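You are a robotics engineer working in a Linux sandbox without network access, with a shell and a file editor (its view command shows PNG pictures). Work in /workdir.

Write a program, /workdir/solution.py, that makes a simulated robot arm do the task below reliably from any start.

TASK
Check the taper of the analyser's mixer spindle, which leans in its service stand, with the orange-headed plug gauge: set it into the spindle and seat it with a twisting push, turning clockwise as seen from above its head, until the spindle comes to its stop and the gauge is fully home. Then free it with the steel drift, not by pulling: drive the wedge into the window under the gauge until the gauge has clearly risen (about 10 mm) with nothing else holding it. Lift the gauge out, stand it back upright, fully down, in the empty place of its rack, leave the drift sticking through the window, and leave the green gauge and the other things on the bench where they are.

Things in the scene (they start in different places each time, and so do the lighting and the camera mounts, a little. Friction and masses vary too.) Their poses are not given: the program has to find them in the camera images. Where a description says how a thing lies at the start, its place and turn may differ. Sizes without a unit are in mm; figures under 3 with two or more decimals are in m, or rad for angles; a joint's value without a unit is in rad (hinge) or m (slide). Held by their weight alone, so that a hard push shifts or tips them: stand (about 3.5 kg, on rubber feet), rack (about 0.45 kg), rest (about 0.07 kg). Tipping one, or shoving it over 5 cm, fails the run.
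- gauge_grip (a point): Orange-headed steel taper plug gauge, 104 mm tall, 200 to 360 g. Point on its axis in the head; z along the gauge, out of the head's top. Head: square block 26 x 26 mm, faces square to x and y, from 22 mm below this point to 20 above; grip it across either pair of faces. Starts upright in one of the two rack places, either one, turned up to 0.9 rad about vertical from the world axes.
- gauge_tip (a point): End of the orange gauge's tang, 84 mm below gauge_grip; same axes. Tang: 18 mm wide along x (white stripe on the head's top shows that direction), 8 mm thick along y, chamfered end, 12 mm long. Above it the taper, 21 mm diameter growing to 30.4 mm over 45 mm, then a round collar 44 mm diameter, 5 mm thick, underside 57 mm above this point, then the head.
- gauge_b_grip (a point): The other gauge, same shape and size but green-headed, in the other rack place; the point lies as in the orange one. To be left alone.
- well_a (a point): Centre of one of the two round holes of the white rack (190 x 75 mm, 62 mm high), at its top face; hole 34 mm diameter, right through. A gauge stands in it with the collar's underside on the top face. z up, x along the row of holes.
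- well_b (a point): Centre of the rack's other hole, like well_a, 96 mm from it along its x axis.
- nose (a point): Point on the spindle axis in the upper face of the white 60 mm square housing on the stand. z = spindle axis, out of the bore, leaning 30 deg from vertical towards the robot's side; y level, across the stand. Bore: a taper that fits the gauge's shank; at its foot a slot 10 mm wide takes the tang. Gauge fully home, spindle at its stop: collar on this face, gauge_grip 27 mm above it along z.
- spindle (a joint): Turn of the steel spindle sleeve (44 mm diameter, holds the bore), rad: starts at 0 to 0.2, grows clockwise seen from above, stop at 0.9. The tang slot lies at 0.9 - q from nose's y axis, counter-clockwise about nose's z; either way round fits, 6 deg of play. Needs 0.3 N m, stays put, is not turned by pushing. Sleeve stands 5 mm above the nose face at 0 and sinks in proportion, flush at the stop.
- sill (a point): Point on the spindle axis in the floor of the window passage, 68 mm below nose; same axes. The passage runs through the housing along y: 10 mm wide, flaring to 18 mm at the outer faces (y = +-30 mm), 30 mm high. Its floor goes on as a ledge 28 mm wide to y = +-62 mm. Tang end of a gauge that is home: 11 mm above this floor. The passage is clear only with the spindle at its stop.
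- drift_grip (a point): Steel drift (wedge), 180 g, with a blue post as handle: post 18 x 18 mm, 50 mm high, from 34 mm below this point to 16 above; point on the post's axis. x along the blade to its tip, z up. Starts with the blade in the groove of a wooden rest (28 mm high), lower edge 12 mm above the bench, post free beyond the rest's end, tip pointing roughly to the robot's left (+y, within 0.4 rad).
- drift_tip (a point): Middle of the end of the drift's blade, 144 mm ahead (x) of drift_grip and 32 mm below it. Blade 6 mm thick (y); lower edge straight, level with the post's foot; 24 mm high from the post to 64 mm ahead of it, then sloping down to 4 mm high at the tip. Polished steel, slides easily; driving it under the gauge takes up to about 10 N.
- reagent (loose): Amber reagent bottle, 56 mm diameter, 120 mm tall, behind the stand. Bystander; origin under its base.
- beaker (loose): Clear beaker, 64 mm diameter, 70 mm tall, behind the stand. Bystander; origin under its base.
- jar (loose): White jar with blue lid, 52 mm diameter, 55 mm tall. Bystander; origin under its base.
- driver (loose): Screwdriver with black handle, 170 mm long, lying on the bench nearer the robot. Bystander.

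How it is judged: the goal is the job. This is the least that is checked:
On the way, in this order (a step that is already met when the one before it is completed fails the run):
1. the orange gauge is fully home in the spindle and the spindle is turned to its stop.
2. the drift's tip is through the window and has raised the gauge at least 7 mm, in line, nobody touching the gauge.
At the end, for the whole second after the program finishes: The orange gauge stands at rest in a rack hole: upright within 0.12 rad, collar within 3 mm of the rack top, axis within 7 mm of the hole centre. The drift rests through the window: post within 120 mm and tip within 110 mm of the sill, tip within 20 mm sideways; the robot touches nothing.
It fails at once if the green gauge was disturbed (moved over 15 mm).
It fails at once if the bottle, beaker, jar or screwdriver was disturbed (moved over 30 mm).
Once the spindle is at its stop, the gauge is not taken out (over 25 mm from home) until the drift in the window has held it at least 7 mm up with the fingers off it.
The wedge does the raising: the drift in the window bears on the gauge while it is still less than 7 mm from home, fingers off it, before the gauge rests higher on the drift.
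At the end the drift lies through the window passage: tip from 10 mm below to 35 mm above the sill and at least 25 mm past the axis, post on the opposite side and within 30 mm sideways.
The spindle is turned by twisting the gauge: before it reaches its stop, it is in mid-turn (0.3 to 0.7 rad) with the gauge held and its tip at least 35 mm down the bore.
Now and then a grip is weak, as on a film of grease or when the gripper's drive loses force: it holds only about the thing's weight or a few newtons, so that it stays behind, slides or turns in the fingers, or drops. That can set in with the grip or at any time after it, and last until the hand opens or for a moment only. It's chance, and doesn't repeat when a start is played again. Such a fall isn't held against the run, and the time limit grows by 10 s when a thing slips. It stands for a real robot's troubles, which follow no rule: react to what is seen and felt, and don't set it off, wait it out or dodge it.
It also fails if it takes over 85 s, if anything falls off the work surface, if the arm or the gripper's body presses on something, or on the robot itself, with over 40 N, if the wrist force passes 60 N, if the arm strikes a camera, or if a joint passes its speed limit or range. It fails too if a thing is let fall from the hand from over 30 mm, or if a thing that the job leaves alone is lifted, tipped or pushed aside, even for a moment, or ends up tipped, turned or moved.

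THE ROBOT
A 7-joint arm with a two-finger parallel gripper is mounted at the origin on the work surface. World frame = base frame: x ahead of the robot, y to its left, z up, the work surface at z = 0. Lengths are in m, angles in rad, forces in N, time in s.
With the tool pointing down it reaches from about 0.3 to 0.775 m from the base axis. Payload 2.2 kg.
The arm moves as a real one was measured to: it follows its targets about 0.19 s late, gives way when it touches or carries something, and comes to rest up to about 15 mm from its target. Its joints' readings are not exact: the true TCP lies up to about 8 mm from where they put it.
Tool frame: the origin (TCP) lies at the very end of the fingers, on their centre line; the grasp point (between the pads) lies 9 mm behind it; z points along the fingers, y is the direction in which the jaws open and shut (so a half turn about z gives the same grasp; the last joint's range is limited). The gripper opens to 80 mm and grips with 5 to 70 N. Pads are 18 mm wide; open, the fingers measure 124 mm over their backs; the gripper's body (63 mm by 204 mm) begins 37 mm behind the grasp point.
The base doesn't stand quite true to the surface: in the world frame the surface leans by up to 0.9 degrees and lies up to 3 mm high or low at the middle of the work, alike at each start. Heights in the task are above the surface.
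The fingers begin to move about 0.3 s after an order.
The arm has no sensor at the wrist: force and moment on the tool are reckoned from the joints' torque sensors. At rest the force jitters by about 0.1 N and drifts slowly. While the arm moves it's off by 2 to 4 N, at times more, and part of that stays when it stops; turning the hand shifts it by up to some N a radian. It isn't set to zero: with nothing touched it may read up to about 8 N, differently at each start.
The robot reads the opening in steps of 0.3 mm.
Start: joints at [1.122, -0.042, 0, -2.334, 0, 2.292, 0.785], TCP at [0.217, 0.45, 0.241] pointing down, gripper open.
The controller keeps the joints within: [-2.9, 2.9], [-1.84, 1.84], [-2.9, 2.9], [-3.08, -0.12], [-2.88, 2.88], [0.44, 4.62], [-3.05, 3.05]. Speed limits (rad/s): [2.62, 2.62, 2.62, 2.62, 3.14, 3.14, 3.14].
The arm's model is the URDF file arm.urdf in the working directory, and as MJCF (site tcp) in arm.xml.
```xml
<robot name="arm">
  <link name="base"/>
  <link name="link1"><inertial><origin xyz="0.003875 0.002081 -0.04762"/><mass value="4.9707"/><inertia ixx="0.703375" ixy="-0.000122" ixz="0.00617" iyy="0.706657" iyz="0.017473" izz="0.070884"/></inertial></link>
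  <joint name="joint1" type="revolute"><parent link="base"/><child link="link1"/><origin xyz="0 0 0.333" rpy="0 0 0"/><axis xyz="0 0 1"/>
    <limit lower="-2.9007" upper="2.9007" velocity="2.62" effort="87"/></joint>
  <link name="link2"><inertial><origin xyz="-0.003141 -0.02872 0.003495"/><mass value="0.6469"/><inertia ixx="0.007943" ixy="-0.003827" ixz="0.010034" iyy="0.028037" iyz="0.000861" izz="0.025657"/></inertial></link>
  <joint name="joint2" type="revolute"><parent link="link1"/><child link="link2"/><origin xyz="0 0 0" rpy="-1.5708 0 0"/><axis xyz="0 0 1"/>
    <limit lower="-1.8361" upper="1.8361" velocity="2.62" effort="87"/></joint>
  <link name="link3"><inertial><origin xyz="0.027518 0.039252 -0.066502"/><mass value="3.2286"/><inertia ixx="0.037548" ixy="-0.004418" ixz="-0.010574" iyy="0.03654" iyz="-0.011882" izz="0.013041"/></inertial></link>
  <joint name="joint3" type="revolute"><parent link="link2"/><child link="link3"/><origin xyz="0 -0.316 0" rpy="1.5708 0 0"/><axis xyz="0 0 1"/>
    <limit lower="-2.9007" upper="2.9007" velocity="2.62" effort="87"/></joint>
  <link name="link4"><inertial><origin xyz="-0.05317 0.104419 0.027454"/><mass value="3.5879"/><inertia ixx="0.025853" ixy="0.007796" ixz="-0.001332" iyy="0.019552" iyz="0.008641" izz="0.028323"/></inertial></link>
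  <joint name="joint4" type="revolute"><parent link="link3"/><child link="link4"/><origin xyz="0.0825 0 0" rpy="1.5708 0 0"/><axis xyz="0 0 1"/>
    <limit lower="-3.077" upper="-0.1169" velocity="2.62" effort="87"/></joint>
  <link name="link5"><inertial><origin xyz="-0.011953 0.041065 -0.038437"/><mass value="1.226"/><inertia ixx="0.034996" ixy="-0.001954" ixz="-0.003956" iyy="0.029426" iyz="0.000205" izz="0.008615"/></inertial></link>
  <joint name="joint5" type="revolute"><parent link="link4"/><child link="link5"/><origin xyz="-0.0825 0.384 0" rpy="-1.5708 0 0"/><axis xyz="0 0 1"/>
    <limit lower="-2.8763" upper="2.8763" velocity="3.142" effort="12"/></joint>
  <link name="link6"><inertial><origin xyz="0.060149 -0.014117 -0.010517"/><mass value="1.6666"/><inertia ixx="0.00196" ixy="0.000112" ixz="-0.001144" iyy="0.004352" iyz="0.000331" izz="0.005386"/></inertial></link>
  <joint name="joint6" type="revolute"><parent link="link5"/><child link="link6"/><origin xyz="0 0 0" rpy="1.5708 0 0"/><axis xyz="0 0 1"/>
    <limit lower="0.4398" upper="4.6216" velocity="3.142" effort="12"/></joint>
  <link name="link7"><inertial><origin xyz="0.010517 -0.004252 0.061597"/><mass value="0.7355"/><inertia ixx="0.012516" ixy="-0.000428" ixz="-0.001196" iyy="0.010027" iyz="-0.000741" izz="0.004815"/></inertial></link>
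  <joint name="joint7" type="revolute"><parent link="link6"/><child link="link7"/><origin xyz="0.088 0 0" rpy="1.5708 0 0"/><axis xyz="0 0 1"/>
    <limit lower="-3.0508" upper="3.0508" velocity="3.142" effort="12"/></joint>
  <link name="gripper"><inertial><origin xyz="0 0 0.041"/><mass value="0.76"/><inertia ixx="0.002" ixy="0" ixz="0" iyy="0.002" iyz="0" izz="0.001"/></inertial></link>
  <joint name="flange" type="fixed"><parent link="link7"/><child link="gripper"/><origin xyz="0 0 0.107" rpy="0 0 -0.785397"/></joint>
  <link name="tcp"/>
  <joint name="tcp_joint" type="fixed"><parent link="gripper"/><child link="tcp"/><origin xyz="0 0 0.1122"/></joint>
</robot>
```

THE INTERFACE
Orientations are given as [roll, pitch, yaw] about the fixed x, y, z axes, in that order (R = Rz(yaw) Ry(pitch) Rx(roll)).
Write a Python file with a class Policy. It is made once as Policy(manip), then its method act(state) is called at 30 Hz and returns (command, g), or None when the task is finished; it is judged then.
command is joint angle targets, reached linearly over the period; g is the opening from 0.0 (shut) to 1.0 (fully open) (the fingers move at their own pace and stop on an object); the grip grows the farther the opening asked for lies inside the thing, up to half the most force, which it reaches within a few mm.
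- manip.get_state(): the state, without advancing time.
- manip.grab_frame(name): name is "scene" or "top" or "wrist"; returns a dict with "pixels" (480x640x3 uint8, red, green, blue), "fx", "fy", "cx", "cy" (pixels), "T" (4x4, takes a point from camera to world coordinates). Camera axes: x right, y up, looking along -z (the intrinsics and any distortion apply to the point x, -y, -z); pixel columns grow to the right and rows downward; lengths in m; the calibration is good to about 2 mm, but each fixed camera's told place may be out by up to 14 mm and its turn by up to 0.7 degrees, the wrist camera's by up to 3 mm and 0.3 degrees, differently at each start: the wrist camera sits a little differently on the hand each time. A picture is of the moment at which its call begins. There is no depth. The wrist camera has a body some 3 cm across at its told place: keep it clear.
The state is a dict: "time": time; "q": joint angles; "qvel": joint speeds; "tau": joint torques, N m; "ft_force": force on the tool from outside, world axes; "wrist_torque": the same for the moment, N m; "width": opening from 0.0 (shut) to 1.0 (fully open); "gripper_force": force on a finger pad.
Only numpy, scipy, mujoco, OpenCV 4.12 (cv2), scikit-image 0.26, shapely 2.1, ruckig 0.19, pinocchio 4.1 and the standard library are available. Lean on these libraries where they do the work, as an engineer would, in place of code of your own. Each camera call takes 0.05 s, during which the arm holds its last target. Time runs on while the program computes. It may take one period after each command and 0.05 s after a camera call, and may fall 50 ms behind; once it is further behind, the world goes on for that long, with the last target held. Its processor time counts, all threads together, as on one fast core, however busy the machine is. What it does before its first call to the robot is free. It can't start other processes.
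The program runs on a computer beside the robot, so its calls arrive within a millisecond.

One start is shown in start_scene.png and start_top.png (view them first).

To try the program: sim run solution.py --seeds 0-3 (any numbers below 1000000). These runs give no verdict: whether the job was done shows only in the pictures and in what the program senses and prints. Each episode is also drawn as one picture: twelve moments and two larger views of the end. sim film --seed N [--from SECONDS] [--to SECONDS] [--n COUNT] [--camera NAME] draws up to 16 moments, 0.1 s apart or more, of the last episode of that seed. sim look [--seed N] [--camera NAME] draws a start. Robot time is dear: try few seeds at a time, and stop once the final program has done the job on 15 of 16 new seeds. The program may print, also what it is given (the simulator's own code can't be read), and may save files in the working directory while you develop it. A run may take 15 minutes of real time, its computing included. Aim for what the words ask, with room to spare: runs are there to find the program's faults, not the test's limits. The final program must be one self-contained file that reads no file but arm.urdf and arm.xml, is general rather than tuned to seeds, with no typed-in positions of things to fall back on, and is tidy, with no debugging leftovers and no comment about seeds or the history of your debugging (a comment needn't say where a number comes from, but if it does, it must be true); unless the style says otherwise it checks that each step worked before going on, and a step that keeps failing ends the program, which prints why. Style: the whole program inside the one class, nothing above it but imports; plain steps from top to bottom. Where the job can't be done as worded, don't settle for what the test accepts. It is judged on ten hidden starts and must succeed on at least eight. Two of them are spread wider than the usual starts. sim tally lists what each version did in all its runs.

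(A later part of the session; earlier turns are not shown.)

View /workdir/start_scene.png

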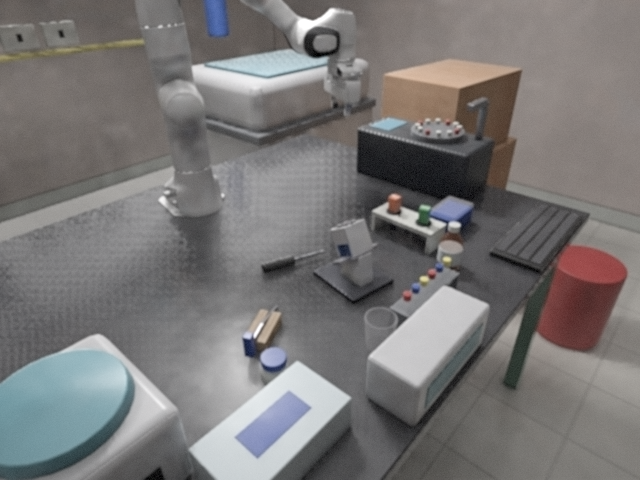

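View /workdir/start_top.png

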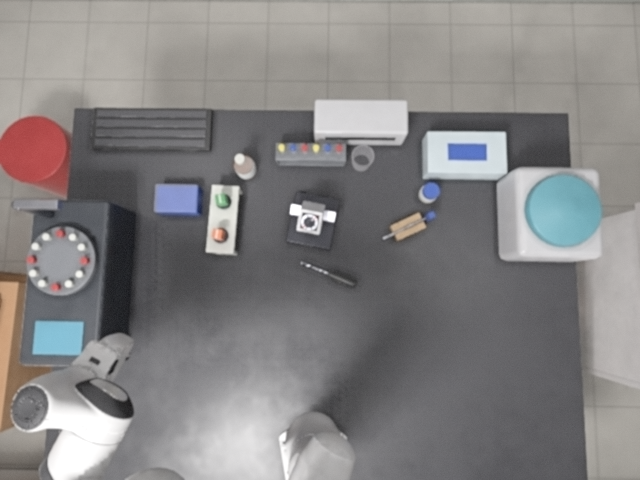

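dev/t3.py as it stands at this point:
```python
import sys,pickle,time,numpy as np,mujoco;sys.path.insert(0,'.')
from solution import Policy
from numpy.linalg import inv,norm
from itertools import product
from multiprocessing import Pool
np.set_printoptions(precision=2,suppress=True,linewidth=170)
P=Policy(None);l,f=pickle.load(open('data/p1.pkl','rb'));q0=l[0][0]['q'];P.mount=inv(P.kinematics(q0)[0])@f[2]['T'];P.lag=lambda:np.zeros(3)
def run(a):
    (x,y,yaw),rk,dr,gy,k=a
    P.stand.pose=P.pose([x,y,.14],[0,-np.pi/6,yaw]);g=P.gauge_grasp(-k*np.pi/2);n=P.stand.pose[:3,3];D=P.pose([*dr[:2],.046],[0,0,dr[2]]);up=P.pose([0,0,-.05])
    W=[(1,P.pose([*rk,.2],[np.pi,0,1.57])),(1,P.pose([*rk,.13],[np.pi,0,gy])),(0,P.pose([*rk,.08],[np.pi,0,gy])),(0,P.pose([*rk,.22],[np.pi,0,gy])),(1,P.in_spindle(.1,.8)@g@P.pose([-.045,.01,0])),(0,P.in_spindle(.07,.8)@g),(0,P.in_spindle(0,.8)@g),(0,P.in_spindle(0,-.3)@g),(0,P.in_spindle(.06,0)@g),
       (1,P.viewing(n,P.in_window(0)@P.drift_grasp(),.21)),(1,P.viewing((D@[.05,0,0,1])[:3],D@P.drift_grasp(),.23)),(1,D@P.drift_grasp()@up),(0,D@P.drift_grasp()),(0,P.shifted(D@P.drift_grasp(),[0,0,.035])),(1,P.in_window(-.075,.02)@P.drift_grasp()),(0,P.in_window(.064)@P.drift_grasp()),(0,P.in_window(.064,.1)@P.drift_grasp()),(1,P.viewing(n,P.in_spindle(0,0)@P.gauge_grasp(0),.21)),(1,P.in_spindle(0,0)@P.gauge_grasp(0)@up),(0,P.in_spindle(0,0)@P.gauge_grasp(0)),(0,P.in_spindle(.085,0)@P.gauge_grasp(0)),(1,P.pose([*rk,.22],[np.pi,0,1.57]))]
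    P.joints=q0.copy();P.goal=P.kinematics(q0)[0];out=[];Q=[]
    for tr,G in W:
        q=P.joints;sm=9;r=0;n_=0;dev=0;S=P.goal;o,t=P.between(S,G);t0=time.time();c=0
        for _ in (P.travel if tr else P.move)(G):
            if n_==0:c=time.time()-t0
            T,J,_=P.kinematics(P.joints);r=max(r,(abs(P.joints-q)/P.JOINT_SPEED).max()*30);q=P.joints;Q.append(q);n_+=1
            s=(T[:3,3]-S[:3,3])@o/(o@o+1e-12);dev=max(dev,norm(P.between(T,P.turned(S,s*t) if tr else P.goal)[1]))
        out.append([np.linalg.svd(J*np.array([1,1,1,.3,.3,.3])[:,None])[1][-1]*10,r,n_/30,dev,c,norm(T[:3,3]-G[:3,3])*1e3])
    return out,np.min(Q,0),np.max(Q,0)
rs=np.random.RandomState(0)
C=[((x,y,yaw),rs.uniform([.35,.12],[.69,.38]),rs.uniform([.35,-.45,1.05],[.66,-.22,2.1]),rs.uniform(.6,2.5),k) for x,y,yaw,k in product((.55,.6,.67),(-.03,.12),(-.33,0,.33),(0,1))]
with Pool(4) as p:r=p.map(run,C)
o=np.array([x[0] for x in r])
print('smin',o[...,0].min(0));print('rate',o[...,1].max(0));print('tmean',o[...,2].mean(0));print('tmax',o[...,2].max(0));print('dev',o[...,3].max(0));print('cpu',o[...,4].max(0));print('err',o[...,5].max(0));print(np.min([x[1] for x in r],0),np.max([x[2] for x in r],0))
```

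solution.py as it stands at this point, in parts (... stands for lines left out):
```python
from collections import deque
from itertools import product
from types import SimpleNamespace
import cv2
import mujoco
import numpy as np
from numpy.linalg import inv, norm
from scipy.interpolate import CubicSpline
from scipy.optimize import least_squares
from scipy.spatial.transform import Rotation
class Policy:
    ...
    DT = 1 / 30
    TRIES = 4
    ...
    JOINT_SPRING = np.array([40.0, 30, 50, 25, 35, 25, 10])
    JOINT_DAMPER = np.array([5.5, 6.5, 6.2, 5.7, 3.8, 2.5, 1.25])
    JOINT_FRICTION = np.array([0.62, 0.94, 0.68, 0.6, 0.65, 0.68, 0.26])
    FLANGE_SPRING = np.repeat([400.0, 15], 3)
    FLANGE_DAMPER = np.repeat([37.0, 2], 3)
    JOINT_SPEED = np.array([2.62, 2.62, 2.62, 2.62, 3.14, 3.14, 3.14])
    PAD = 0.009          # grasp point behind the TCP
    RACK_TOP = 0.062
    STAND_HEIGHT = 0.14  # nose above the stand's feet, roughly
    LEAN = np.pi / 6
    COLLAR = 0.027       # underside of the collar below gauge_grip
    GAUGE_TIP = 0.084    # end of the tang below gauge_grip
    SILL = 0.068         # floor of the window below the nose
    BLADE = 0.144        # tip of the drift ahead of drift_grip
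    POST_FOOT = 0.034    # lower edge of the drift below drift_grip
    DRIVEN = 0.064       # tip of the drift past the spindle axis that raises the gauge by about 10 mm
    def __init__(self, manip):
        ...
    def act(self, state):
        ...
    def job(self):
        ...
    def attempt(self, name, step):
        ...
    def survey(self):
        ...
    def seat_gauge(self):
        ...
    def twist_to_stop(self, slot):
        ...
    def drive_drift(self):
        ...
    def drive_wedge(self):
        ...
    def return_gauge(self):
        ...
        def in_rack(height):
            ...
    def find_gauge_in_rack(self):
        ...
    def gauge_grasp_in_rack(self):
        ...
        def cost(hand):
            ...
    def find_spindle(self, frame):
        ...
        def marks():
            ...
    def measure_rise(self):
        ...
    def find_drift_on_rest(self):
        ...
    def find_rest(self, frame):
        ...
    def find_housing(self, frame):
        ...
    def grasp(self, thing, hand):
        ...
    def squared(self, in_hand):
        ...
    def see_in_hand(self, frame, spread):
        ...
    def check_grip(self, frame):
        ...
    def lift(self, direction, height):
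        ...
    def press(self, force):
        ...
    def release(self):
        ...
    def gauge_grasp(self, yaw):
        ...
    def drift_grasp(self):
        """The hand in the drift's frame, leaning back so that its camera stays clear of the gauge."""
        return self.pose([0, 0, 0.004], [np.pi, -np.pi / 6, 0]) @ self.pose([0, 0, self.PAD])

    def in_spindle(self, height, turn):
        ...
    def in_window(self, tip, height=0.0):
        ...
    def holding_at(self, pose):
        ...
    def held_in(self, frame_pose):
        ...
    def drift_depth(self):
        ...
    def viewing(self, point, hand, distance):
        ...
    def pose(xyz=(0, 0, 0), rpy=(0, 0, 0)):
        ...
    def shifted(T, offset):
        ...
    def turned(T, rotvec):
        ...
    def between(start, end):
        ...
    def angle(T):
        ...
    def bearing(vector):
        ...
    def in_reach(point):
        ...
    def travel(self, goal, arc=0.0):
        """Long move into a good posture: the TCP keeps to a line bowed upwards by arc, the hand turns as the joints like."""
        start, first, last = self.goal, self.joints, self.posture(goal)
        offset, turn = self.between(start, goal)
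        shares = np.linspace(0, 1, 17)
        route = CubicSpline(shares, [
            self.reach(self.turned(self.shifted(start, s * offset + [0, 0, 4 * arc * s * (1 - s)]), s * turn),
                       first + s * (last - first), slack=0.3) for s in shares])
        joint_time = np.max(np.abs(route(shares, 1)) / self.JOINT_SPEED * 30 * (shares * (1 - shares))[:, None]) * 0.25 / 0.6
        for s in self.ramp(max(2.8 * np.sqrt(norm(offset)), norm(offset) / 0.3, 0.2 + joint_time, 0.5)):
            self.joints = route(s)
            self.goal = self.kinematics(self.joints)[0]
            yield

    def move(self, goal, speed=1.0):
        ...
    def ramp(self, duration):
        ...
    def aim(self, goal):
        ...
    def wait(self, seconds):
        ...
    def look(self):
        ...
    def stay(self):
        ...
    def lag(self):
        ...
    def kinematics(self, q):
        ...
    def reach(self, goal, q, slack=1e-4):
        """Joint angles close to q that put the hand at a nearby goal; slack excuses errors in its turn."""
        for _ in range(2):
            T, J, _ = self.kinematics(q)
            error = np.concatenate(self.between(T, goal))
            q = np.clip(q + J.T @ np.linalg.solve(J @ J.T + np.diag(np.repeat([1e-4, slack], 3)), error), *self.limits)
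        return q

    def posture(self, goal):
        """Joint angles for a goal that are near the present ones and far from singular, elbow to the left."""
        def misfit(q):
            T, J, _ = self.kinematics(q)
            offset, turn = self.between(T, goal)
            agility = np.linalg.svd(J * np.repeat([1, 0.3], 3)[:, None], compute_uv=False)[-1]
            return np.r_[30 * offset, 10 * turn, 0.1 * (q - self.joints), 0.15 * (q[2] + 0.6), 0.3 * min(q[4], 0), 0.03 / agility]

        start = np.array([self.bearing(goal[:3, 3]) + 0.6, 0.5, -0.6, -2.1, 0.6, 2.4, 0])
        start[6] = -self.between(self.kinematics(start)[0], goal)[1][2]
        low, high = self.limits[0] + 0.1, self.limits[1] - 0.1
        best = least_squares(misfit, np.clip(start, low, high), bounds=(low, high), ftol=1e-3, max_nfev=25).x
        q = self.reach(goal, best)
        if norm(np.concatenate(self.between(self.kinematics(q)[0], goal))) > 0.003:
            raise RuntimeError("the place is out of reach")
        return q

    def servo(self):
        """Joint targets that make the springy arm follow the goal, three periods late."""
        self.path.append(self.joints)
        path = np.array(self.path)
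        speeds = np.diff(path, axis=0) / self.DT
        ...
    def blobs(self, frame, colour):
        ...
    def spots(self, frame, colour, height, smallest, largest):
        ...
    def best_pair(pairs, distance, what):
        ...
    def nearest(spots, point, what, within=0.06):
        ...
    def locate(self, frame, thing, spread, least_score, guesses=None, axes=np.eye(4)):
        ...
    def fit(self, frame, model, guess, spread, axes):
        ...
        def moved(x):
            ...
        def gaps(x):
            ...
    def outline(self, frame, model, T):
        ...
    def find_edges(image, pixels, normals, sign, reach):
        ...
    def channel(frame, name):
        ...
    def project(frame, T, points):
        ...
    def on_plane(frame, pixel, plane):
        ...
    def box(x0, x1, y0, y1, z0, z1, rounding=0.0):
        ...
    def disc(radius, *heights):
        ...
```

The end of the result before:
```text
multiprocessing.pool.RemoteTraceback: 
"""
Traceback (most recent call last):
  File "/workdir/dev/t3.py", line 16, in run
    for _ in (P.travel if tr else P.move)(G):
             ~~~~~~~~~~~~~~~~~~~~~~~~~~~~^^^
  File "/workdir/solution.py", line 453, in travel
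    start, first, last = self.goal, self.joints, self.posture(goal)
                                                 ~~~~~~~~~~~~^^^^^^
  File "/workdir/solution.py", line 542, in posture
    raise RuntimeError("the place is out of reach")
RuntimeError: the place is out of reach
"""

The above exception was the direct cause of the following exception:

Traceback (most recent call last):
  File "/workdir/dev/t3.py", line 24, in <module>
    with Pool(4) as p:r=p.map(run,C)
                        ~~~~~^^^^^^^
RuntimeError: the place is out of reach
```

```bash
cd /workdir; sed -i 's/30 \* offset, 10 \* turn/12 * offset, 4 * turn/; s/q = self.reach(goal, best)/q = self.reach(goal, self.reach(goal, best))/' solution.py; sed -i 's/\[.69,.38\]/[.66,.36]/' dev/t3.py; OMP_NUM_THREADS=1 python3 dev/t3.py 2>&1 | tail -9
```

```text
  File "/workdir/dev/t3.py", line 24, in <module>
    with Pool(4) as p:r=p.map(run,C)
                        ~~~~~^^^^^^^
    return self._map_async(func, iterable, mapstar, chunksize).get()
           ~~~~~~~~~~~~~~~~~~~~~~~~~~~~~~~~~~~~~~~~~~~~~~~~~~~~~~~^^
    raise self._value
RuntimeError: the place is out of reach
```

```bash
cd /workdir; sed 's/            raise RuntimeError("the place is out of reach")/            print("FAIL",goal[:3,3],start,best,q,norm(np.concatenate(self.between(self.kinematics(q)[0], goal))))/' solution.py > dev/s2.py; sed 's/from solution/sys.path.insert(0,"dev")\nfrom s2/' dev/t3.py > dev/t4.py;  OMP_NUM_THREADS=1 python3 dev/t4.py 2>&1 | tail -30
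```

```text
FAIL [ 0.59 -0.45  0.16] [-0.04  0.5  -0.6  -2.1   0.6   2.4  -2.25] [-0.61  0.97 -0.16 -0.96  0.31  1.52 -2.06] [-0.87  1.76  0.1  -0.2   0.2   0.52 -1.74] 1.016382516645357
FAIL [ 0.62 -0.45  0.09] [-0.02  0.5  -0.6  -2.1   0.6   2.4  -2.23] [-0.63  1.08 -0.1  -0.94  0.28  1.64 -2.04] [-0.81  1.76  0.08 -0.2   0.18  0.52 -1.72] 1.018963695534552
FAIL [ 0.59 -0.46  0.16] [-0.07  0.5  -0.6  -2.1   0.6   2.4  -1.97] [-0.6   0.99 -0.29 -0.97  0.53  1.55 -1.86] [-0.75  1.38 -0.18 -0.23  0.49  1.18 -1.71] 0.03901760713698677
FAIL [ 0.61 -0.47  0.09] [-0.05  0.5  -0.6  -2.1   0.6   2.4  -1.96] [-0.6   1.1  -0.26 -0.93  0.54  1.65 -1.86] [-1.01  1.76  0.03 -0.2   0.38  0.58 -1.35] 1.0795409508971134
FAIL [ 0.63 -0.38  0.16] [ 0.06  0.5  -0.6  -2.1   0.6   2.4  -1.97] [-0.41  0.98 -0.4  -1.    0.61  1.53 -1.89] [-0.52  1.05 -0.25 -0.85  0.49  1.42 -1.84] 0.03798509632417279
FAIL [ 0.65 -0.38  0.09] [ 0.07  0.5  -0.6  -2.1   0.6   2.4  -1.95] [-0.43  1.1  -0.34 -0.95  0.61  1.63 -1.89] [-0.82  1.76 -0.11 -0.2   0.51  0.85 -1.46] 0.8133966985173431
FAIL [ 0.63 -0.34  0.09] [ 0.11  0.5  -0.6  -2.1   0.6   2.4  -2.01] [-0.04  1.41 -1.24 -0.97  1.38  1.28 -2.13] [-0.38  1.51 -1.15 -0.37  1.38  1.2  -1.88] 0.00587342298221958
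smin [1.03 0.98 0.77 1.   0.34 0.25 0.2  0.22 0.22 0.69 0.16 0.06 0.06 0.03 0.56 0.93 0.51 0.54 0.49 0.32 0.66 1.08]
rate [0.44 0.69 0.23 0.36 0.61 0.65 0.65 0.65 0.65 1.35 0.66 0.5  0.65 0.65 9.42 0.43 0.4  0.73 0.89 0.65 0.65 0.79]
tmean [1.7  1.18 0.6  1.   2.47 0.63 0.7  1.53 0.67 2.52 2.08 0.8  0.6  0.5  1.65 1.   0.83 2.62 1.71 0.6  0.77 3.63]
tmax [ 2.03  8.17  0.6   1.    7.37  0.63  0.7   1.53  0.67  5.17  5.33  0.93  0.63  0.5   7.53  1.    0.83  6.33  7.23  0.6   0.77 11.1 ]
dev [0.03 0.46 0.   0.   0.36 0.   0.13 0.13 0.08 0.28 0.23 0.19 0.58 1.98 0.6  0.   0.   0.24 0.25 0.   0.   0.52]
cpu [0.04 0.03 0.   0.   0.06 0.   0.   0.   0.   0.06 0.04 0.05 0.   0.   0.04 0.   0.   0.05 0.06 0.   0.   0.06]
err [  0.     0.     0.     0.     0.     0.    16.21   0.    11.44   0.     9.67  28.59 222.86 566.94   0.     0.     0.     0.     0.     0.     0.     0.  ]
[-1.69 -1.25 -2.61 -2.79 -1.55  0.92 -2.97] [ 2.36  1.75  1.71 -0.2   2.21  3.5   2.54]
```

```bash
cd /workdir; sed -i 's/\[np.pi, -np.pi \/ 6, 0\]/[np.pi, -0.38, 0]/' solution.py; sed -i 's/rs.uniform(\[.35,-.45,1.05\],\[.66,-.22,2.1\])/rs.uniform([.35,-.40,1.05],[.63,-.22,2.1])/; s/        out.append/        if (n_>95 or r>.7 or np.linalg.svd(J*np.array([1,1,1,.3,.3,.3])[:,None])[1][-1]<.035):print(len(out),x,y,yaw,G[:3,3],n_,round(r,2),Q[-n_],q)\n        out.append/' dev/t3.py;  OMP_NUM_THREADS=1 python3 dev/t3.py 2>&1 | tail -70
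```

```text
21 0.55 -0.03 -0.33 [0.49 0.33 0.22] 122 0.59 [ 1.87  0.47 -1.71 -2.61  0.96  2.92 -1.11] [ 1.19  0.28 -0.61 -2.03  0.21  2.25 -0.32]
6 0.55 -0.03 0 [ 0.54 -0.03  0.16] 21 0.65 [ 1.18 -0.24 -1.41 -2.61 -1.    3.03 -0.9 ] [ 2.15 -0.24 -2.39 -2.46 -1.26  3.14 -0.62]
7 0.55 -0.03 0 [ 0.54 -0.03  0.16] 46 0.65 [ 2.19 -0.26 -2.44 -2.44 -1.32  3.14 -0.57] [ 2.36 -0.26 -2.61 -2.42 -1.36  3.16  0.57]
8 0.55 -0.03 0 [ 0.51 -0.03  0.21] 20 0.65 [ 2.36 -0.26 -2.61 -2.42 -1.36  3.16  0.57] [ 1.59 -0.14 -1.81 -2.6  -0.85  3.14 -0.13]
9 0.55 -0.03 0 [ 0.48 -0.07  0.21] 81 1.35 [ 1.47 -0.05 -1.72 -2.64 -0.9   3.27 -0.12] [ 0.18 -0.11 -0.38 -2.58  1.12  2.65 -2.07]
17 0.55 -0.03 0 [ 0.48 -0.03  0.22] 179 0.62 [ 0.34  0.08 -0.62 -2.42  1.2   2.55 -2.17] [ 1.69  1.32 -1.73 -2.64  1.77  2.   -1.87]
9 0.6 -0.03 -0.33 [ 0.52 -0.05  0.21] 155 0.69 [ 1.78 -0.33 -1.86 -2.37 -1.3   2.73  2.1 ] [ 0.79 -0.02 -0.81 -2.51  1.36  2.94 -1.86]
21 0.6 -0.03 -0.33 [0.44 0.15 0.22] 225 0.59 [ 1.56  1.62 -1.7  -2.4   1.77  1.9  -1.33] [ 0.65 -0.11 -0.33 -2.47 -0.05  2.37 -0.42]
5 0.6 -0.03 0 [ 0.56 -0.03  0.22] 19 0.13 [ 0.01 -0.   -0.09 -2.44  0.21  2.96 -1.86] [ 0.04  0.05 -0.06 -2.53  0.26  3.1  -1.86]
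7 0.6 -0.03 0 [ 0.59 -0.03  0.16] 46 0.29 [-0.08  0.28  0.09 -2.4   0.41  3.21 -2.  ] [ 0.13  0.29 -0.06 -2.35  0.85  3.17 -1.26]
8 0.6 -0.03 0 [ 0.56 -0.03  0.21] 20 0.36 [ 0.13  0.29 -0.06 -2.35  0.85  3.17 -1.26] [ 0.33  0.09 -0.31 -2.5   0.46  3.11 -1.21]
4 0.67 -0.03 -0.33 [ 0.58 -0.04  0.23] 198 0.58 [ 0.88  0.03 -0.19 -2.3   0.01  2.34 -0.74] [ 1.45  1.2  -1.59 -2.29  1.58  2.25 -0.63]
10 0.67 -0.03 -0.33 [ 0.38 -0.27  0.16] 103 0.57 [ 1.3   1.26 -1.61 -2.31  1.96  1.85 -1.7 ] [-0.24  0.1  -0.5  -2.39  0.54  2.27 -1.52]
21 0.67 -0.03 -0.33 [0.4  0.33 0.22] 139 0.6 [ 1.39  1.57 -1.68 -2.17  1.75  1.95 -1.28] [ 1.04  0.03 -0.35 -2.3   0.02  2.34 -0.1 ]
4 0.55 -0.03 0 [ 0.47 -0.07  0.23] 135 0.58 [ 0.78  0.5  -0.32 -1.65  0.18  2.12 -0.9 ] [-1.49 -1.11  1.36 -2.64  1.67  2.13 -1.21]
17 0.55 -0.03 0 [ 0.48 -0.03  0.22] 150 0.63 [ 0.41  0.08 -0.69 -2.42  1.2   2.54 -2.17] [ 1.69  1.31 -1.73 -2.64  1.77  2.   -1.87]
19 0.55 -0.03 0.33 [ 0.54 -0.03  0.16] 18 0.26 [-0.7   0.    0.7  -2.54  1.03  2.95 -2.1 ] [-0.67  0.22  0.71 -2.46  1.02  3.11 -2.15]
19 0.55 -0.03 0.33 [ 0.54 -0.03  0.16] 18 0.26 [-0.7   0.    0.7  -2.54  1.03  2.95 -2.1 ] [-0.68  0.22  0.71 -2.46  1.02  3.11 -2.15]
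4 0.6 -0.03 0 [ 0.52 -0.07  0.23] 51 0.5 [ 0.84  0.07 -0.28 -2.25  0.03  2.33  0.38] [-0.25 -0.07  0.18 -2.61  0.51  3.05 -0.58]
5 0.6 -0.03 0 [ 0.56 -0.03  0.22] 19 0.35 [-0.25 -0.07  0.18 -2.61  0.51  3.05 -0.58] [-0.24  0.05  0.21 -2.53  0.18  3.1  -0.22]
7 0.6 -0.03 0 [ 0.59 -0.03  0.16] 46 0.26 [-0.16  0.28  0.12 -2.42  0.1   3.22 -0.17] [-0.01  0.29  0.05 -2.38  0.6   3.2   0.52]
8 0.6 -0.03 0 [ 0.56 -0.03  0.21] 20 0.24 [-0.01  0.29  0.05 -2.38  0.6   3.2   0.52] [ 0.11  0.08 -0.11 -2.51  0.34  3.11  0.45]
21 0.6 -0.03 0 [0.45 0.28 0.22] 157 0.61 [ 1.5   1.46 -1.71 -2.43  1.83  1.87 -1.79] [ 0.97  0.08 -0.41 -2.25  0.04  2.33 -0.26]
4 0.67 -0.03 0.33 [ 0.65 -0.06  0.26] 109 0.57 [ 0.69  0.28 -0.44 -1.99  0.15  2.25  0.32] [ 0.97  0.5  -1.17 -2.04  1.17  2.44 -2.83]
9 0.55 0.12 -0.33 [0.47 0.1  0.21] 329 0.72 [ 0.7   0.01 -0.46 -2.49 -0.96  2.81  0.65] [ 1.98  1.31 -1.69 -2.67  1.96  2.03 -1.45]
17 0.55 0.12 -0.33 [0.48 0.14 0.22] 295 0.64 [ 1.8   1.13 -1.63 -2.61  1.97  2.11 -1.64] [ 1.   -0.12 -0.71 -2.56 -1.04  2.72  0.73]
18 0.55 0.12 -0.33 [0.52 0.13 0.2 ] 123 0.68 [ 1.   -0.12 -0.71 -2.56 -1.04  2.72  0.73] [ 1.82  0.49 -1.4  -2.53  0.57  2.96 -0.47]
9 0.55 0.12 -0.33 [0.47 0.1  0.21] 257 0.71 [ 0.95  0.01 -0.72 -2.49 -0.96  2.81  2.22] [ 1.98  1.33 -1.69 -2.68  1.96  2.01 -1.44]
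17 0.55 0.12 -0.33 [0.48 0.14 0.22] 295 0.64 [ 1.8   1.13 -1.63 -2.61  1.97  2.11 -1.64] [ 1.   -0.12 -0.71 -2.56 -1.04  2.72  0.73]
18 0.55 0.12 -0.33 [0.52 0.13 0.2 ] 123 0.68 [ 1.   -0.12 -0.71 -2.56 -1.04  2.72  0.73] [ 1.82  0.49 -1.4  -2.53  0.57  2.96 -0.47]
6 0.55 0.12 0 [0.54 0.12 0.16] 21 0.29 [ 0.67 -0.04 -0.53 -2.58 -0.85  3.02 -0.63] [ 0.66  0.23 -0.55 -2.46 -0.87  3.21 -0.56]
8 0.55 0.12 0 [0.51 0.12 0.21] 20 0.54 [ 0.84  0.25 -0.67 -2.52 -0.4   3.24  0.15] [ 1.17 -0.01 -1.04 -2.56 -0.86  3.05  0.19]
21 0.55 0.12 0 [0.45 0.21 0.22] 190 0.68 [ 1.92  1.59 -1.71 -2.53  1.77  1.9  -1.43] [ 0.85 -0.03 -0.42 -2.38 -0.02  2.35 -0.34]
9 0.6 0.12 -0.33 [0.52 0.1  0.21] 124 0.57 [ 0.74  0.14 -0.52 -2.36 -0.77  2.85  0.48] [ 1.82  1.23 -1.64 -2.52  1.94  2.08 -1.47]
21 0.6 0.12 -0.33 [0.42 0.35 0.22] 101 0.61 [ 1.79  1.64 -1.69 -2.31  1.64  1.95 -0.98] [ 1.18  0.13 -0.49 -2.2   0.08  2.31 -0.15]
9 0.6 0.12 -0.33 [0.52 0.1  0.21] 140 0.57 [ 0.94  0.16 -0.72 -2.37 -0.7   2.87  2.01] [ 1.82  1.3  -1.64 -2.52  1.96  2.03 -1.45]
21 0.67 0.12 -0.33 [0.4  0.27 0.22] 123 0.59 [ 1.59  1.61 -1.68 -2.08  1.64  1.97 -0.96] [ 0.94 -0.06 -0.35 -2.41 -0.03  2.36 -0.17]
21 0.67 0.12 0 [0.41 0.35 0.22] 97 0.57 [ 1.56  1.58 -1.69 -2.15  1.81  1.9  -1.41] [ 1.15  0.1  -0.45 -2.23  0.06  2.32 -0.12]
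8 0.55 0.12 0 [0.51 0.12 0.21] 20 0.65 [ 0.91  0.26 -0.63 -2.54  0.17  3.24  1.25] [ 1.77  0.15 -1.51 -2.63 -0.01  3.14  1.13]
9 0.55 0.12 0 [0.48 0.08 0.21] 102 1.13 [ 1.87  0.15 -1.61 -2.64 -0.02  3.16  1.1 ] [ 0.02 -0.11  0.19 -2.61  1.38  2.85 -1.96]
21 0.55 0.12 0 [0.41 0.16 0.22] 286 0.79 [ 1.92  1.59 -1.71 -2.53  1.77  1.9  -1.43] [ 0.67 -0.17 -0.31 -2.54 -0.07  2.37 -0.36]
5 0.55 0.12 0.33 [0.51 0.11 0.22] 19 0.19 [ 0.18 -0.1   0.01 -2.55  0.37  2.95 -2.07] [ 0.27 -0.04  0.02 -2.63  0.56  3.1  -2.18]
6 0.55 0.12 0.33 [0.54 0.12 0.16] 21 0.49 [ 0.27 -0.04  0.02 -2.63  0.56  3.1  -2.18] [ 0.16  0.22  0.21 -2.43  1.07  3.2  -2.65]
7 0.55 0.12 0.33 [0.54 0.12 0.16] 46 0.39 [ 0.16  0.22  0.21 -2.43  1.07  3.2  -2.65] [ 0.37  0.22  0.   -2.4   1.22  3.16 -1.67]
8 0.55 0.12 0.33 [0.51 0.11 0.21] 20 0.54 [ 0.37  0.22  0.   -2.4   1.21  3.16 -1.67] [ 0.47 -0.01 -0.18 -2.6   0.63  3.12 -1.44]
17 0.55 0.12 0.33 [0.48 0.1  0.22] 139 0.59 [ 0.55  0.13 -0.58 -2.35  1.17  2.48 -2.19] [-1.23 -1.23  1.42 -2.6   1.76  2.03 -1.96]
18 0.55 0.12 0.33 [0.52 0.11 0.2 ] 215 0.71 [-1.23 -1.23  1.42 -2.6   1.76  2.03 -1.96] [ 1.81  1.11 -1.6  -2.48  1.76  2.17 -1.97]
21 0.55 0.12 0.33 [0.4  0.15 0.22] 330 0.72 [ 1.89  1.1  -1.71 -2.53  1.68  2.14 -1.95] [ 0.65 -0.23 -0.3  -2.6  -0.1   2.37 -0.36]
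4 0.55 0.12 0.33 [0.49 0.06 0.23] 133 0.58 [ 0.59  0.34 -0.39 -1.9   0.16  2.21 -0.58] [-1.29 -1.1   1.38 -2.59  1.68  2.08 -1.28]
17 0.55 0.12 0.33 [0.48 0.1  0.22] 139 0.59 [ 0.56  0.13 -0.58 -2.35  1.17  2.48 -2.19] [-1.23 -1.23  1.42 -2.6   1.76  2.03 -1.96]
18 0.55 0.12 0.33 [0.52 0.11 0.2 ] 215 0.71 [-1.23 -1.23  1.42 -2.6   1.76  2.03 -1.96] [ 1.81  1.11 -1.6  -2.48  1.76  2.17 -1.97]
1 0.6 0.12 0 [0.36 0.19 0.13] 182 0.69 [ 0.66 -0.24 -0.17 -2.68 -0.06  2.44 -0.24] [ 2.19  0.91 -1.57 -2.61  1.2   2.12 -0.94]
21 0.6 0.12 0 [0.36 0.19 0.22] 329 0.64 [ 1.76  1.61 -1.71 -2.38  1.81  1.88 -1.43] [ 0.73 -0.29 -0.24 -2.66 -0.1   2.37 -0.21]
5 0.6 0.12 0.33 [0.56 0.11 0.22] 19 0.15 [ 0.26  0.03 -0.09 -2.38  0.37  2.92 -2.08] [ 0.28  0.08 -0.03 -2.47  0.52  3.06 -2.18]
6 0.6 0.12 0.33 [0.59 0.12 0.16] 21 0.24 [ 0.28  0.08 -0.03 -2.47  0.52  3.06 -2.18] [ 0.16  0.31  0.13 -2.32  0.72  3.16 -2.36]
7 0.6 0.12 0.33 [0.59 0.12 0.16] 46 0.35 [ 0.16  0.31  0.13 -2.32  0.72  3.16 -2.36] [ 0.4   0.32 -0.09 -2.28  1.    3.1  -1.48]
8 0.6 0.12 0.33 [0.56 0.11 0.21] 20 0.29 [ 0.4   0.32 -0.09 -2.28  1.    3.1  -1.48] [ 0.5   0.12 -0.23 -2.44  0.67  3.05 -1.49]
21 0.6 0.12 0.33 [0.39 0.19 0.22] 238 0.64 [ 1.69  1.4  -1.7  -2.39  1.83  1.86 -1.89] [ 0.75 -0.19 -0.3  -2.56 -0.08  2.37 -0.27]
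4 0.67 0.12 0 [0.59 0.08 0.23] 221 0.61 [ 0.65 -0.2  -0.11 -2.58 -0.03  2.38  0.41] [ 1.61  1.1  -1.56 -2.26  1.58  2.29 -0.79]
21 0.67 0.12 0 [0.37 0.22 0.22] 183 0.65 [ 1.57  1.52 -1.67 -2.15  1.78  1.95 -1.42] [ 0.78 -0.21 -0.24 -2.58 -0.07  2.38 -0.18]
1 0.67 0.12 0.33 [0.36 0.14 0.13] 245 0.65 [ 0.53 -0.31 -0.18 -2.74 -0.08  2.44 -0.36] [ 2.12  1.01 -1.61 -2.67  1.26  2.05 -2.  ]
21 0.67 0.12 0.33 [0.36 0.14 0.22] 190 0.7 [ 1.5   1.33 -1.63 -2.15  1.8   1.93 -1.87] [ 0.53 -0.36 -0.17 -2.72 -0.09  2.37 -0.36]
smin [1.03 0.98 0.77 1.   0.34 0.25 0.2  0.22 0.22 0.44 0.74 0.47 0.63 0.65 0.81 1.07 0.44 0.54 0.49 0.31 0.66 1.09]
rate [0.44 0.69 0.23 0.36 0.61 0.65 0.65 0.65 0.65 1.35 0.57 0.25 0.19 0.13 0.54 0.34 0.51 0.64 0.89 0.65 0.65 0.79]
tmean [1.7  1.18 0.6  1.   2.47 0.63 0.7  1.53 0.67 2.56 1.84 0.83 0.6  0.5  1.43 1.   0.83 2.72 1.61 0.6  0.77 3.64]
tmax [ 2.03  8.17  0.6   1.    7.37  0.63  0.7   1.53  0.67 10.97  3.43  0.83  0.6   0.5   1.8   1.    0.83  9.83  7.17  0.6   0.77 11.  ]
dev [0.03 0.46 0.   0.   0.36 0.   0.13 0.13 0.08 0.68 0.1  0.01 0.   0.   0.03 0.   0.   0.55 0.24 0.   0.   0.52]
cpu [0.04 0.03 0.   0.   0.04 0.   0.   0.   0.   0.04 0.06 0.06 0.   0.   0.05 0.   0.   0.06 0.06 0.   0.   0.04]
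err [ 0.    0.    0.    0.    0.    0.   16.21  0.   11.44  0.    0.    0.    0.    0.    0.    0.    0.    0.    0.    0.    0.    0.  ]
[-1.69 -1.23 -2.61 -2.75 -1.55  1.28 -2.97] [ 2.36  1.69  1.71 -0.88  2.19  3.36  2.54]
```

```bash
cd /workdir; python3 - <<'E'
s=open('solution.py').read()
a=s.index("    def posture(self");b=s.index("        q = self.reach(goal, self.reach(goal, best))")
s=s[:a]+'''    def posture(self, goal):
        """Joint angles for a goal. A hand that leans outwards would line up with the forearm,
        where the wrist is singular, so the elbow then leans to the left."""
        bearing = self.bearing(goal[:3, 3])
        outwards, left = self.pose(rpy=[0, 0, bearing])[:3, :2].T
        lean = np.clip(goal[:3, 2] @ outwards / 0.35, 0, 1)
        elbow = lean * (0.17 - 0.2 * goal[:3, 2] @ left)
        usual = np.array([bearing + 1.1 * lean, 0.3 + 0.3 * lean, -1.1 * lean, -2.2, 1.1 * lean, 2.4, 0])
        usual[6] = -self.between(self.kinematics(usual)[0], goal)[1][2]

        def misfit(q):
            offset, turn = self.between(self.kinematics(q)[0], goal)
            return np.r_[12 * offset, 4 * turn, 3 * lean * (self.arm_data.body("link4").xpos @ left - elbow), 0.05 * (q - usual)]

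        low, high = self.limits[0] + 0.1, self.limits[1] - 0.1
        best = least_squares(misfit, np.clip(usual, low, high), bounds=(low, high), ftol=1e-3, max_nfev=25).x
'''+s[b:]
s=s.replace('''* 30 * (shares * (1 - shares))[:, None]) * 0.25 / 0.6''','''* (7.5 * shares * (1 - shares) + 0.3)[:, None]) / 0.7''')
open('solution.py','w').write(s)
E
OMP_NUM_THREADS=1 python3 dev/t3.py 2>&1 | tail -40
```

```text
9 0.55 -0.03 0.33 [ 0.5  -0.09  0.21] 47 0.52 [ 2.27  0.05 -2.29 -2.55  1.04  2.91 -2.1 ] [ 1.12  0.16 -1.48 -2.39  1.08  2.22 -2.34]
17 0.55 -0.03 0.33 [ 0.48 -0.05  0.22] 126 0.62 [-0.01  0.2  -0.35 -2.23  1.    2.29 -2.3 ] [ 1.8   0.43 -1.89 -2.59  1.38  2.56 -2.3 ]
21 0.55 -0.03 0.33 [0.39 0.27 0.22] 363 0.63 [ 1.74  0.47 -1.82 -2.54  1.37  2.52 -2.25] [ 0.62 -0.08 -0.   -2.44 -0.    2.36 -0.17]
4 0.55 -0.03 0.33 [ 0.49 -0.09  0.23] 303 0.75 [ 0.62  0.07  0.   -2.25 -0.    2.33 -0.37] [ 1.71  0.41 -1.91 -2.56  1.31  2.5  -1.56]
9 0.55 -0.03 0.33 [ 0.5  -0.09  0.21] 55 0.54 [ 1.63  0.27 -1.66 -2.51  1.31  2.71 -0.69] [ 1.12  0.16 -1.48 -2.39  1.08  2.22 -2.34]
17 0.55 -0.03 0.33 [ 0.48 -0.05  0.22] 126 0.62 [-0.01  0.2  -0.35 -2.23  1.    2.29 -2.3 ] [ 1.8   0.43 -1.89 -2.59  1.38  2.56 -2.3 ]
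21 0.55 -0.03 0.33 [0.43 0.31 0.22] 343 0.77 [ 1.74  0.47 -1.82 -2.54  1.37  2.52 -2.25] [ 0.62  0.07  0.   -2.25 -0.    2.33 -0.17]
4 0.6 0.12 0 [0.52 0.08 0.23] 410 1.16 [ 0.5  -0.28 -0.   -2.66 -0.    2.38 -0.13] [ 1.89  0.59 -1.6  -2.5   1.28  2.74 -0.73]
10 0.6 0.12 0 [ 0.51 -0.34  0.16] 103 0.57 [ 1.67  0.36 -1.55 -2.44  1.54  2.53 -1.97] [-0.75  0.54  0.1  -1.69  0.23  1.94 -1.69]
21 0.6 0.12 0 [0.36 0.19 0.22] 408 0.99 [ 1.78  0.61 -1.47 -2.39  1.21  2.75 -1.38] [ 0.5  -0.28 -0.   -2.66 -0.    2.38 -0.29]
4 0.6 0.12 0.33 [0.58 0.09 0.26] 159 0.73 [ 0.45 -0.19  0.   -2.56 -0.    2.38 -0.6 ] [ 1.64  0.51 -1.51 -2.29  1.22  2.57 -2.63]
21 0.6 0.12 0.33 [0.39 0.19 0.22] 176 0.66 [ 1.72  0.46 -1.48 -2.39  1.3   2.69 -1.89] [ 0.45 -0.19 -0.   -2.56 -0.    2.38 -0.33]
4 0.55 0.12 -0.33 [0.52 0.11 0.26] 126 0.59 [ 0.46  0.27  0.   -1.98 -0.    2.25 -0.18] [ 1.99  0.75 -1.68 -2.48  0.94  2.65 -1.61]
10 0.55 0.12 -0.33 [ 0.59 -0.27  0.16] 146 0.61 [ 2.11  0.49 -1.75 -2.62  1.76  2.75 -1.68] [-0.64  0.57  0.15 -1.68  0.31  2.08 -1.32]
16 0.55 0.12 -0.33 [0.5  0.06 0.19] 25 0.45 [ 1.13  0.54 -0.97 -2.35  2.07  2.67 -2.15] [ 1.35  0.02 -1.09 -2.51  1.79  3.08 -2.06]
21 0.55 0.12 -0.33 [0.54 0.27 0.22] 117 0.58 [ 2.02  0.77 -1.58 -2.51  1.    2.7  -0.76] [ 0.46  0.27  0.   -1.98 -0.    2.25 -0.32]
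4 0.55 0.12 -0.33 [0.46 0.11 0.23] 210 0.59 [ 0.23  0.21 -0.   -2.06 -0.    2.27  0.17] [ 2.18  0.76 -1.71 -2.65  1.03  2.73 -0.04]
10 0.55 0.12 -0.33 [ 0.52 -0.26  0.16] 238 0.66 [ 2.11  0.49 -1.75 -2.62  1.76  2.75 -1.68] [-0.68  0.36  0.12 -2.01  0.41  2.22 -1.33]
16 0.55 0.12 -0.33 [0.5  0.06 0.19] 25 0.45 [ 1.13  0.54 -0.97 -2.35  2.07  2.67 -2.15] [ 1.35  0.02 -1.09 -2.51  1.79  3.08 -2.06]
21 0.55 0.12 -0.33 [0.57 0.13 0.22] 137 0.58 [ 2.02  0.77 -1.58 -2.51  1.    2.7  -0.76] [ 0.23  0.21  0.   -2.06 -0.    2.27 -0.55]
4 0.55 0.12 0 [0.52 0.1  0.26] 314 0.64 [ 0.43 -0.02 -0.   -2.38 -0.    2.35  0.43] [ 1.98  0.62 -1.71 -2.48  1.15  2.68 -2.17]
10 0.55 0.12 0 [ 0.49 -0.32  0.16] 135 0.6 [ 2.05  0.38 -1.88 -2.6   1.58  2.54 -2.  ] [-0.69  0.5   0.05 -1.74  0.13  1.89 -2.  ]
17 0.55 0.12 0 [0.48 0.12 0.22] 147 0.63 [ 0.89  0.03 -0.78 -2.49  1.39  2.79 -2.06] [ 2.1   0.62 -1.65 -2.6   1.3   2.79 -1.41]
21 0.55 0.12 0 [0.45 0.21 0.22] 433 0.94 [ 2.03  0.63 -1.63 -2.54  1.26  2.75 -1.38] [ 0.43 -0.02 -0.   -2.38 -0.    2.35 -0.35]
10 0.6 -0.03 -0.33 [ 0.54 -0.38  0.16] 100 0.57 [ 1.55  0.39 -1.63 -2.49  1.6   2.58 -1.92] [-0.82  0.61  0.14 -1.59  0.28  2.01 -1.4 ]
4 0.6 -0.03 -0.33 [ 0.51 -0.04  0.23] 550 1.02 [ 0.32 -0.1   0.   -2.47 -0.    2.37 -0.81] [ 1.71  0.63 -1.63 -2.54  1.24  2.76 -0.58]
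10 0.6 -0.03 -0.33 [ 0.42 -0.31  0.16] 117 0.62 [ 1.55  0.39 -1.63 -2.49  1.6   2.58 -1.92] [-0.79  0.22  0.06 -2.22  0.47  2.27 -1.39]
21 0.6 -0.03 -0.33 [0.44 0.15 0.22] 269 0.8 [ 1.59  0.65 -1.5  -2.42  1.17  2.75 -1.24] [ 0.32 -0.1  -0.   -2.47 -0.    2.37 -0.46]
4 0.6 -0.03 0 [ 0.57 -0.05  0.26] 107 0.59 [ 0.34  0.15  0.   -2.15 -0.    2.3  -1.24] [ 1.47  0.53 -1.57 -2.33  1.22  2.61 -2.54]
21 0.6 -0.03 0 [0.53 0.18 0.22] 102 0.59 [ 1.55  0.5  -1.53 -2.43  1.31  2.71 -1.79] [ 0.34  0.15  0.   -2.15 -0.    2.3  -0.45]
4 0.67 -0.03 -0.33 [ 0.58 -0.04  0.23] 132 0.63 [ 0.69  0.03  0.   -2.3  -0.    2.34 -0.73] [ 1.41  0.66 -1.41 -2.32  1.18  2.72 -0.52]
4 0.67 0.12 0 [0.59 0.08 0.23] 115 0.59 [ 0.55 -0.2  -0.   -2.58 -0.    2.38  0.39] [ 1.55  0.62 -1.37 -2.28  1.23  2.7  -0.7 ]
smin [1.03 0.96 0.65 1.02 0.78 0.64 0.47 0.35 0.54 0.35 0.74 0.47 0.63 0.65 0.81 0.8  0.34 0.75 0.69 0.6  0.75 1.02]
rate [0.44 0.49 0.21 0.31 1.16 0.28 0.65 0.43 0.6  0.56 0.66 0.24 0.19 0.13 0.55 0.34 0.45 0.95 0.39 0.38 0.65 0.99]
tmean [1.7  0.84 0.6  1.   5.87 0.63 0.7  1.53 0.67 1.55 3.19 0.83 0.6  0.5  1.64 1.   0.83 2.96 0.6  0.6  0.77 5.26]
tmax [ 2.03  1.13  0.6   1.   18.33  0.63  0.7   1.53  0.67  2.7   7.93  0.83  0.6   0.5   2.4   1.    0.83 11.3   0.6   0.6   0.77 16.93]
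dev [0.03 0.   0.   0.   0.98 0.03 0.15 0.15 0.   0.07 0.19 0.01 0.   0.   0.03 0.   0.   0.35 0.   0.   0.   0.8 ]
cpu [0.03 0.02 0.   0.   0.02 0.   0.   0.   0.   0.03 0.03 0.02 0.   0.   0.04 0.   0.   0.02 0.02 0.   0.   0.02]
err [0.   0.   0.   0.   0.   0.01 0.07 0.   0.   0.   0.   0.   0.   0.   0.   0.   0.   0.   0.   0.   0.   0.  ]
[-1.07 -0.5  -2.35 -2.78 -0.14  1.65 -2.97] [ 2.59  1.14  0.22 -0.9   2.07  3.42  0.94]
```

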